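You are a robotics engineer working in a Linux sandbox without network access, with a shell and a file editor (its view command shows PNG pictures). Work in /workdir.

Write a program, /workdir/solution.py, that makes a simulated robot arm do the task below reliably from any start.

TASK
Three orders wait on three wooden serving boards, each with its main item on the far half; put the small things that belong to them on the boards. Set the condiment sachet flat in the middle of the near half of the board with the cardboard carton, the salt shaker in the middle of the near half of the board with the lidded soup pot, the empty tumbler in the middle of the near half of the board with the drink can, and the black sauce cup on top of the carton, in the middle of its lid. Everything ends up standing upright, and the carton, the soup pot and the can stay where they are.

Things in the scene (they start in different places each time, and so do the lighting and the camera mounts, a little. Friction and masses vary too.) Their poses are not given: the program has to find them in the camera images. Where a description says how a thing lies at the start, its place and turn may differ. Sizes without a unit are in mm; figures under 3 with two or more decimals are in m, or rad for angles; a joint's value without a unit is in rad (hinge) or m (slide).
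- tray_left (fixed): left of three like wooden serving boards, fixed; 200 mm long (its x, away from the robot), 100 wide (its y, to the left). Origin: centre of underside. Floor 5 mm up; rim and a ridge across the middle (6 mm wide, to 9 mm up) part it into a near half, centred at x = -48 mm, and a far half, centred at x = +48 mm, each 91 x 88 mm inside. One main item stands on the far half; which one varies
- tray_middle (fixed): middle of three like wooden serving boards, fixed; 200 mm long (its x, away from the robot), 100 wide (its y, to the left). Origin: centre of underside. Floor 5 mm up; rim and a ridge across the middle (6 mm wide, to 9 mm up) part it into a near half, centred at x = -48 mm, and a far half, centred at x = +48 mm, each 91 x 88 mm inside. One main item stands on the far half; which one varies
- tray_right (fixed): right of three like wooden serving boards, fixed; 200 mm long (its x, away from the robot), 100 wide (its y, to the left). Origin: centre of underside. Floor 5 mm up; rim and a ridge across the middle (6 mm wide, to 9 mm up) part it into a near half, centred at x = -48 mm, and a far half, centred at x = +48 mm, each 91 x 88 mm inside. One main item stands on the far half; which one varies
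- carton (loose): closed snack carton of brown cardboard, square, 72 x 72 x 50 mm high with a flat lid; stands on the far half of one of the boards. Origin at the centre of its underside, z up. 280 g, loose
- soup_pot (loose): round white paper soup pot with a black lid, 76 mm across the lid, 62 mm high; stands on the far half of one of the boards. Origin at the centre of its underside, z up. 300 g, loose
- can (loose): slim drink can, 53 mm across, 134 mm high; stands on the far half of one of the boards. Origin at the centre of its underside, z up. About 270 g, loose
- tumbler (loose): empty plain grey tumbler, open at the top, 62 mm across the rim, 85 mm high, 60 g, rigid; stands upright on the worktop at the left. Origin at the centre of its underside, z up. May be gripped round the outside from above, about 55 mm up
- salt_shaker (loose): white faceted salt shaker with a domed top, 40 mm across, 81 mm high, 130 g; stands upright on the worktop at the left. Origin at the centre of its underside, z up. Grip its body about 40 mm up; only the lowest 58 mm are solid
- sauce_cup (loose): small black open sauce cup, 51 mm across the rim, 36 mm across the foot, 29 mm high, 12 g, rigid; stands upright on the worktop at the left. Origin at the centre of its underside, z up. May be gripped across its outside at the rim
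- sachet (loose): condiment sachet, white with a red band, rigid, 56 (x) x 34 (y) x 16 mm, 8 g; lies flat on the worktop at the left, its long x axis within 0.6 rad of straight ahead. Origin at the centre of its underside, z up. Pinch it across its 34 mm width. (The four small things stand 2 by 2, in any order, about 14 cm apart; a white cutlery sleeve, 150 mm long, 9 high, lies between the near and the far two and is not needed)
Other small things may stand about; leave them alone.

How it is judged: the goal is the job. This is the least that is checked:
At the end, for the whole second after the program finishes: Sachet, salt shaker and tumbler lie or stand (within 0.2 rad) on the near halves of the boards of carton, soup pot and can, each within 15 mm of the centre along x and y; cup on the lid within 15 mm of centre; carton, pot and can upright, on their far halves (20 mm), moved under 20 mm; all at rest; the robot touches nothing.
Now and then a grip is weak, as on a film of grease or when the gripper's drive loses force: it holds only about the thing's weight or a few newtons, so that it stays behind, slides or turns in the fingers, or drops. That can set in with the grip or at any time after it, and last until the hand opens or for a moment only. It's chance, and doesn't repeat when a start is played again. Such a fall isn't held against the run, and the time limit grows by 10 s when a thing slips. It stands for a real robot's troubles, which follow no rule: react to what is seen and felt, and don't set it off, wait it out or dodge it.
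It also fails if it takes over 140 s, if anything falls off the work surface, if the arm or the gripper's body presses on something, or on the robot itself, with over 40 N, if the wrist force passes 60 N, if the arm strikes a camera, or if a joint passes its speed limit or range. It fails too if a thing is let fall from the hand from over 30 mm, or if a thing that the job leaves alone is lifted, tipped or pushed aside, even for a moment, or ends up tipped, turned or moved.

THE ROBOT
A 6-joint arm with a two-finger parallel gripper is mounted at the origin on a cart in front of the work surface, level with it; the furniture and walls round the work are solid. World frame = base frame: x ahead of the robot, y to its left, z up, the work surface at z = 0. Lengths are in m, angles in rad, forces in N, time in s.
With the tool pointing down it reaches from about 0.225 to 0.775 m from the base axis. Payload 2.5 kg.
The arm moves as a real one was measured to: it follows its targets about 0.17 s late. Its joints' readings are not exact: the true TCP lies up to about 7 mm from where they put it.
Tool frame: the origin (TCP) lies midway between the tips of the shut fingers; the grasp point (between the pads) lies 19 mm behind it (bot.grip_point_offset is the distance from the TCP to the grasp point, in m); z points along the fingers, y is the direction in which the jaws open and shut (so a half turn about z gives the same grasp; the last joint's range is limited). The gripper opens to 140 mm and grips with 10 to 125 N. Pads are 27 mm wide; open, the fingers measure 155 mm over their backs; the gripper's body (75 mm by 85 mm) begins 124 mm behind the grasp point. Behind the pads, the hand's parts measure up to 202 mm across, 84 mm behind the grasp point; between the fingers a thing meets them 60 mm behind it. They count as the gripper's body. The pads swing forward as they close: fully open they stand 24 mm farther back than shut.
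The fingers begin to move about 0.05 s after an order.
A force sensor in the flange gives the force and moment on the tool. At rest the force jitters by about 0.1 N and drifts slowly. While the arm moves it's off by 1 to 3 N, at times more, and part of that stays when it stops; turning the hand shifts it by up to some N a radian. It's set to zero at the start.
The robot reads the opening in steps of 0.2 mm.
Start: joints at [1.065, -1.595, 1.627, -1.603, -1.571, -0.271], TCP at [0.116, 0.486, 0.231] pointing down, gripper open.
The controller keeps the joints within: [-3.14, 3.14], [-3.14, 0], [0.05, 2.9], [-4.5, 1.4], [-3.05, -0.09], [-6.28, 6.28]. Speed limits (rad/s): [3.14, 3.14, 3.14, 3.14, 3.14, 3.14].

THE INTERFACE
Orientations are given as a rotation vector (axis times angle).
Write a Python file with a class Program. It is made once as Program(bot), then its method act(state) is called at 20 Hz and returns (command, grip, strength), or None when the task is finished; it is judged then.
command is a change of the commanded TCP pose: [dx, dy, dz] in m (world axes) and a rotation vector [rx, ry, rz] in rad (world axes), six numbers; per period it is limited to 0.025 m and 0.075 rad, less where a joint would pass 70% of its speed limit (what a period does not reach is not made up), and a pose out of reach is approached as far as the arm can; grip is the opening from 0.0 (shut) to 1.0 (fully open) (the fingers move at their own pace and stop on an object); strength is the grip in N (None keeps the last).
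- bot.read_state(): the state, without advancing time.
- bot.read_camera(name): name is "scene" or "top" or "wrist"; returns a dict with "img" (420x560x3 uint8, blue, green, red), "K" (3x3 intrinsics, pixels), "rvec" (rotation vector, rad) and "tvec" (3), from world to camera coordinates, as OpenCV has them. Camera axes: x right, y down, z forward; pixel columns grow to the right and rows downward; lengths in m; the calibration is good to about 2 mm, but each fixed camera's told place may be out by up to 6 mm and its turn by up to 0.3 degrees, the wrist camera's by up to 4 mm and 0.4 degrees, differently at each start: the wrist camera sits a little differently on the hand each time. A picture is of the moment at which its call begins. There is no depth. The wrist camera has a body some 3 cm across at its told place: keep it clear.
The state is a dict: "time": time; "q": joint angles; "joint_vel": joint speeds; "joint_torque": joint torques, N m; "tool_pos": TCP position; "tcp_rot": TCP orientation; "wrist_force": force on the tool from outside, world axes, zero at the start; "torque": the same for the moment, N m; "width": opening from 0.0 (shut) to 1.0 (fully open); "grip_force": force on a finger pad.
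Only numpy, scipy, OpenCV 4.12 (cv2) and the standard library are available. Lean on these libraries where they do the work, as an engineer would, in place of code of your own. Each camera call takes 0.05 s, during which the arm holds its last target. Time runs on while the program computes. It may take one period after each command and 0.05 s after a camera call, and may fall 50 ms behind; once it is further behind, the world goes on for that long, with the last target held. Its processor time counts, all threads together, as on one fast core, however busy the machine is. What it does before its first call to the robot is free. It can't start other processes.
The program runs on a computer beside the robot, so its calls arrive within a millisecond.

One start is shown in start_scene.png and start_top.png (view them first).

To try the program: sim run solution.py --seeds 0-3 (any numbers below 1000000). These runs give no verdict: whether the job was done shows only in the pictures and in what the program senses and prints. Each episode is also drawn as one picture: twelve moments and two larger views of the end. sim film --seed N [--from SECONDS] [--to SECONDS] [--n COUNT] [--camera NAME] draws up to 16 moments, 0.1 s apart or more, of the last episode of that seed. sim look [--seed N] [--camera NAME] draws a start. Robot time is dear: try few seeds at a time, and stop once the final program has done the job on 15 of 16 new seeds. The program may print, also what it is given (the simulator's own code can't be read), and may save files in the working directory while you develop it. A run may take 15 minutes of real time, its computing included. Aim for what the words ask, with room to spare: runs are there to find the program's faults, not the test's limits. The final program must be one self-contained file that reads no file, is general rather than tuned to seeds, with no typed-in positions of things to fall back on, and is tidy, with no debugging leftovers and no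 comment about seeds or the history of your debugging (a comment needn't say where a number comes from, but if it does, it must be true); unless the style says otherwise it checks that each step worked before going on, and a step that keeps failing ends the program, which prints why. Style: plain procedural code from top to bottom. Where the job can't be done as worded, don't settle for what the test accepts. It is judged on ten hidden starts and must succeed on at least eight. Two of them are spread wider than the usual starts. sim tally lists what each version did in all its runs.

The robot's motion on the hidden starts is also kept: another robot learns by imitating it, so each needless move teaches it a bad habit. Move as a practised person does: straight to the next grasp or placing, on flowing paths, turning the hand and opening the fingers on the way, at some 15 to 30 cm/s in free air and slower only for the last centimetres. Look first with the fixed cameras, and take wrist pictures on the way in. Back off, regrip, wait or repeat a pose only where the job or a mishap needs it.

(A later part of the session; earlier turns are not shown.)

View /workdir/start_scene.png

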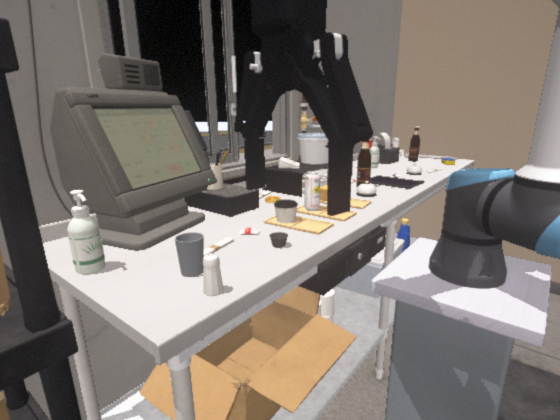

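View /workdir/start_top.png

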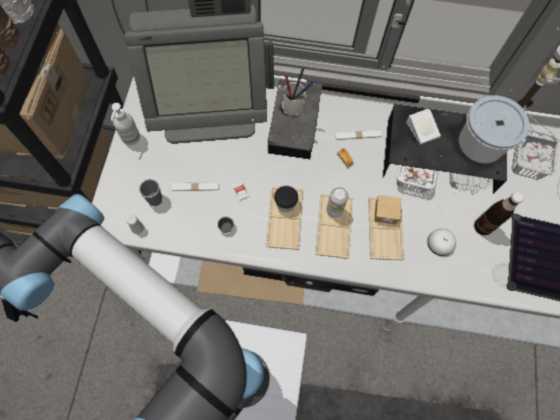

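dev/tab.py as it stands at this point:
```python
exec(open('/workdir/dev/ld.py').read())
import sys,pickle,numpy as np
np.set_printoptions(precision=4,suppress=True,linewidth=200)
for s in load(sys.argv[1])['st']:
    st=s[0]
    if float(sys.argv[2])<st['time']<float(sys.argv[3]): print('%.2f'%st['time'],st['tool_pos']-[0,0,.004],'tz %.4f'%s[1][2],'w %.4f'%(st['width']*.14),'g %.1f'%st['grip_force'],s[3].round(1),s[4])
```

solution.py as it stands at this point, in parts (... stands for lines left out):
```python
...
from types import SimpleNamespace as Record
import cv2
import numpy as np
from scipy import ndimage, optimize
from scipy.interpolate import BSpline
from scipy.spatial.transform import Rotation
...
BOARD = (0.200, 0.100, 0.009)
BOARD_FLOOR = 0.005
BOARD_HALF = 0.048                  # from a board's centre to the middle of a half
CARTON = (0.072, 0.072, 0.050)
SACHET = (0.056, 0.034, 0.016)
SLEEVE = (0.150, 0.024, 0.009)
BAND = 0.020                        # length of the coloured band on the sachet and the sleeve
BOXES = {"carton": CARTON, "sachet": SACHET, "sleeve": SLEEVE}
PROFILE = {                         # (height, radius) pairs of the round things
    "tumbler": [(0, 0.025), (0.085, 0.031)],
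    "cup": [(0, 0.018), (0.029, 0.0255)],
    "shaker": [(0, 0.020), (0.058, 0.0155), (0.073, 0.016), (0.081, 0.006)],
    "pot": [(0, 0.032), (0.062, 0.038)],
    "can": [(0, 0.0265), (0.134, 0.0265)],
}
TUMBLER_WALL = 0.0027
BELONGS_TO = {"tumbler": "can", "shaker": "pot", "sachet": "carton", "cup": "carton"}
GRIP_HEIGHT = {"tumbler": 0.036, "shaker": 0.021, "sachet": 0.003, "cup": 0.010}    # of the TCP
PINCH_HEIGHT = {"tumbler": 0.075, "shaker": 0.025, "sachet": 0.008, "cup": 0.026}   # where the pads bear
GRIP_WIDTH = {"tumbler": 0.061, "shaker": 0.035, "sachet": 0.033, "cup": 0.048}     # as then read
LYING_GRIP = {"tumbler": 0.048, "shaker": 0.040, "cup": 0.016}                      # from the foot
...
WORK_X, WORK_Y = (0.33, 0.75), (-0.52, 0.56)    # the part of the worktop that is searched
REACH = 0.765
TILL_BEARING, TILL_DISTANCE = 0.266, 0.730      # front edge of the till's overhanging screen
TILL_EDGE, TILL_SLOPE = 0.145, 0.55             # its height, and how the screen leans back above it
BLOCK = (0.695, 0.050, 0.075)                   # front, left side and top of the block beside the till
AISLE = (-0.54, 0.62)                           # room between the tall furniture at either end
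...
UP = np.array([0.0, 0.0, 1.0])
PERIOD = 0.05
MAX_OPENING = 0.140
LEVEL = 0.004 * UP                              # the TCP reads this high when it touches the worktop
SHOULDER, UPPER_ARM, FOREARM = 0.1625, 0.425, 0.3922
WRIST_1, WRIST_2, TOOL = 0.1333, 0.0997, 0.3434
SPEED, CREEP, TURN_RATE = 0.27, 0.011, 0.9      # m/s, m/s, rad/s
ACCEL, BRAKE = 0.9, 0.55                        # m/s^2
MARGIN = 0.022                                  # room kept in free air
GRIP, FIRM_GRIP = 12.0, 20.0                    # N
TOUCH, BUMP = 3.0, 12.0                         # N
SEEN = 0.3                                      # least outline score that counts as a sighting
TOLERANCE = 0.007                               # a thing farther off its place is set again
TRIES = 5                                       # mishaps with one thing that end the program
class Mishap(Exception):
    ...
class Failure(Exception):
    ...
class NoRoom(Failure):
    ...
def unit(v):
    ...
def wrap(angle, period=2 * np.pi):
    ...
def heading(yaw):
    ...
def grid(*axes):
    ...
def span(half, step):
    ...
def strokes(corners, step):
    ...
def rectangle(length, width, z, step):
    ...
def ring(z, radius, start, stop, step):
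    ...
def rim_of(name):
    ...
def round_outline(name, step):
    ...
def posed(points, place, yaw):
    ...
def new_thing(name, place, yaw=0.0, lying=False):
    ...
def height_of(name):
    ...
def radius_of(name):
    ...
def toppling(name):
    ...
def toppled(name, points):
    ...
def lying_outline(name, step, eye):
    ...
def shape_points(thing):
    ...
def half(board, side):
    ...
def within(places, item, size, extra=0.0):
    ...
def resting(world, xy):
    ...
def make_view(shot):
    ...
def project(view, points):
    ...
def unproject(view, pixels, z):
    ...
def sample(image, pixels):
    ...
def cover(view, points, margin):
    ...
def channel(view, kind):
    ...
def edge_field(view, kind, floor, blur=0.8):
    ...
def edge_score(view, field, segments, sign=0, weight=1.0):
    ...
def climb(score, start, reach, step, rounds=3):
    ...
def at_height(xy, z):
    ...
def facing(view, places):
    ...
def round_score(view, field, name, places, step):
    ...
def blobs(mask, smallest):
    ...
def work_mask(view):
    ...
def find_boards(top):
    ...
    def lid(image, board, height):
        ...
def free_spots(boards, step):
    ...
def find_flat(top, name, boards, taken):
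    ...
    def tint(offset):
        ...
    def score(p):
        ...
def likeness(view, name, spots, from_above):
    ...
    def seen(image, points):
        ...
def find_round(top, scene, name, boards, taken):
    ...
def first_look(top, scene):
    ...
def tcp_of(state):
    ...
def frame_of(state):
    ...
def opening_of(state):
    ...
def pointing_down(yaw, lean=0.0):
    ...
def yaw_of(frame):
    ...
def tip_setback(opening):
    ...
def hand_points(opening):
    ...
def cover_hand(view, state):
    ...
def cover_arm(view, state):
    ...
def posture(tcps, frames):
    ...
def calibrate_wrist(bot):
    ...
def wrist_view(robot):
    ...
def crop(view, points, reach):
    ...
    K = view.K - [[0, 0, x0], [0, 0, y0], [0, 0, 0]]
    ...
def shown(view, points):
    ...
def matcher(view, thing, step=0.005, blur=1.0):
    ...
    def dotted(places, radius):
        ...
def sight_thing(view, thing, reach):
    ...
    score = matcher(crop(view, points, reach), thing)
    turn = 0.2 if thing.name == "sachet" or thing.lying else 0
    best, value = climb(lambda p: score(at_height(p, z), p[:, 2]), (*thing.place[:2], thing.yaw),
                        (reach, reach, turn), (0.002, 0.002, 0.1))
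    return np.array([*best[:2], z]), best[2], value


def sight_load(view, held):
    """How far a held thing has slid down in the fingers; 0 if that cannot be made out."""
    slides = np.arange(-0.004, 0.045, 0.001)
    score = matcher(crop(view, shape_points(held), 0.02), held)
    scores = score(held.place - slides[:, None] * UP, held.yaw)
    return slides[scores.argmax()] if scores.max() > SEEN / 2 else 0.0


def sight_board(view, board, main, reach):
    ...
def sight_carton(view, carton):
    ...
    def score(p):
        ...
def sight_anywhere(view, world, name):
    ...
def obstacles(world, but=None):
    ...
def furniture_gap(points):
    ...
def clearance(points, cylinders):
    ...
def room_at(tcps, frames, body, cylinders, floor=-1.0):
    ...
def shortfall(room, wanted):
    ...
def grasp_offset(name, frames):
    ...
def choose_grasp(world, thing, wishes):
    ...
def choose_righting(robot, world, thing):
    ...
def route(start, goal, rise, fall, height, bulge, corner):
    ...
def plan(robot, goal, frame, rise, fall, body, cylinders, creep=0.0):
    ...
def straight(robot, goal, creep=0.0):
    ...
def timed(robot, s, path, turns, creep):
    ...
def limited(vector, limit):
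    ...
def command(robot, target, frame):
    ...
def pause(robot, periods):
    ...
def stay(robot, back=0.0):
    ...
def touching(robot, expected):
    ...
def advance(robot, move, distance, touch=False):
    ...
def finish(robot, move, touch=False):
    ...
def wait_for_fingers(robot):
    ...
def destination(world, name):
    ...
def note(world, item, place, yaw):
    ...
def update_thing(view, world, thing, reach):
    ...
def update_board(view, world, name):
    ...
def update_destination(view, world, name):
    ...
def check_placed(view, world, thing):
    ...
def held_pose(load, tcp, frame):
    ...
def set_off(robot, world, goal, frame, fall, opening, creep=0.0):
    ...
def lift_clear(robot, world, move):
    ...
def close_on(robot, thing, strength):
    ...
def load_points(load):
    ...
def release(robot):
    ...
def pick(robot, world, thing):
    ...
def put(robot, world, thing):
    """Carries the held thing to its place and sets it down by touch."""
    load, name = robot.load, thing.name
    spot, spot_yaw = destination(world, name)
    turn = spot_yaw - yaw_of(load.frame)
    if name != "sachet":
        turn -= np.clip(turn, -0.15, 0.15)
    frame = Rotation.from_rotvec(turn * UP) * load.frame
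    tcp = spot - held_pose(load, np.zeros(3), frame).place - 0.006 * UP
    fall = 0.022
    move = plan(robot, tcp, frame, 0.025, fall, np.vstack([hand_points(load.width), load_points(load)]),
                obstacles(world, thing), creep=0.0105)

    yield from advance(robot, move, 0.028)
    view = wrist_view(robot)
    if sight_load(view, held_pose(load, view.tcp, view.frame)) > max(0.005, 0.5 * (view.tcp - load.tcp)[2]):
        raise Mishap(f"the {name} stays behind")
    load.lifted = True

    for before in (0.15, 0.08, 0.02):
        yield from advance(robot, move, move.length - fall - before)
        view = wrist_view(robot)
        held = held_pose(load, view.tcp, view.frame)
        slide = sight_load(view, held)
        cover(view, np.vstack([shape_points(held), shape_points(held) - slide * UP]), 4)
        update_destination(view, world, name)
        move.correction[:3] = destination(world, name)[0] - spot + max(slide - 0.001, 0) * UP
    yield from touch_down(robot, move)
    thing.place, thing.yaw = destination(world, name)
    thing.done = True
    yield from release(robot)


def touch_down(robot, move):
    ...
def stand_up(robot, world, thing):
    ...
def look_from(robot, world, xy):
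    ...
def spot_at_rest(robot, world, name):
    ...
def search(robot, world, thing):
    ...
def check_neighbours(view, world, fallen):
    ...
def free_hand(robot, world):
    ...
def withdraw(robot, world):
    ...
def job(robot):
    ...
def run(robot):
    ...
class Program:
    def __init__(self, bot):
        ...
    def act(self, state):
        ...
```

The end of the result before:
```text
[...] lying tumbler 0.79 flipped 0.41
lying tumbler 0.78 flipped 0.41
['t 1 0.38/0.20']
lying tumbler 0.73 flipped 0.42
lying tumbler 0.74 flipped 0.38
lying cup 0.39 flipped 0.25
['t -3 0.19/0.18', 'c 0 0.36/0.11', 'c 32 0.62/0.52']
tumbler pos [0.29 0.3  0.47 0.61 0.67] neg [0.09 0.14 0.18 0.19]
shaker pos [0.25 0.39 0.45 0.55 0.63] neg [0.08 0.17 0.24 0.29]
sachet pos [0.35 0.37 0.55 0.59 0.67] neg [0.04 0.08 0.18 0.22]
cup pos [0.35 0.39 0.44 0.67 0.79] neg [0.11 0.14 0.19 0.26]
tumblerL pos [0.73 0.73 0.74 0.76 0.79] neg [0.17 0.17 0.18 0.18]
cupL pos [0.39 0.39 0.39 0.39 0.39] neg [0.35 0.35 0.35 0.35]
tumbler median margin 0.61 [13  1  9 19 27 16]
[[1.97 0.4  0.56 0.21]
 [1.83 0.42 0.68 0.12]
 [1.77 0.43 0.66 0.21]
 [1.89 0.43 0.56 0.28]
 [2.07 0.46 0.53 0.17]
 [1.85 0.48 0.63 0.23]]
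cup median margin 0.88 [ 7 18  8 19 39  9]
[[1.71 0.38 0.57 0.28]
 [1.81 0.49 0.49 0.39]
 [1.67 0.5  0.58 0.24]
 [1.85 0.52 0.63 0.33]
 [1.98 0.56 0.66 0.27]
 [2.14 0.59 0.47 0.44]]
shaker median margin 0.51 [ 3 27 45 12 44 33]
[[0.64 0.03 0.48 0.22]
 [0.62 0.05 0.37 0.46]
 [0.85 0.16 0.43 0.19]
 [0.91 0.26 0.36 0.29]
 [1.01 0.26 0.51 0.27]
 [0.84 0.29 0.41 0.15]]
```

```bash
cd /workdir; python3 - <<'E'
exec(open('/workdir/dev/ld.py').read());exec(open('/workdir/solution.py').read())
ims=[]
for f in sorted(glob.glob('data/old/run_8*.pkl')):
    L=load(f)
    for fn,v,it,a,r,t,cpu in L['sight']:
        if fn=='sight_load' and it.name=='tumbler':
            im=v.img.copy();im=np.clip(im*1.5,0,255).astype(np.uint8);im[...,0][v.free==0]=120;im=cv2.resize(im,None,fx=3,fy=3,interpolation=0)
            for p in project(v,posed(round_outline('tumbler',.005)[:,0],it.place,facing(v,it.place[None])))[0]: cv2.circle(im,tuple(np.int32((p+.5)*3)),1,(0,255,0))
            ims.append(im[600:1200,510:1110]);break
ims+=[ims[0]*0]*3
cv2.imwrite('m.png',np.vstack([np.hstack(ims[:3]),np.hstack(ims[3:6])]))
E
```

View /workdir/m.png

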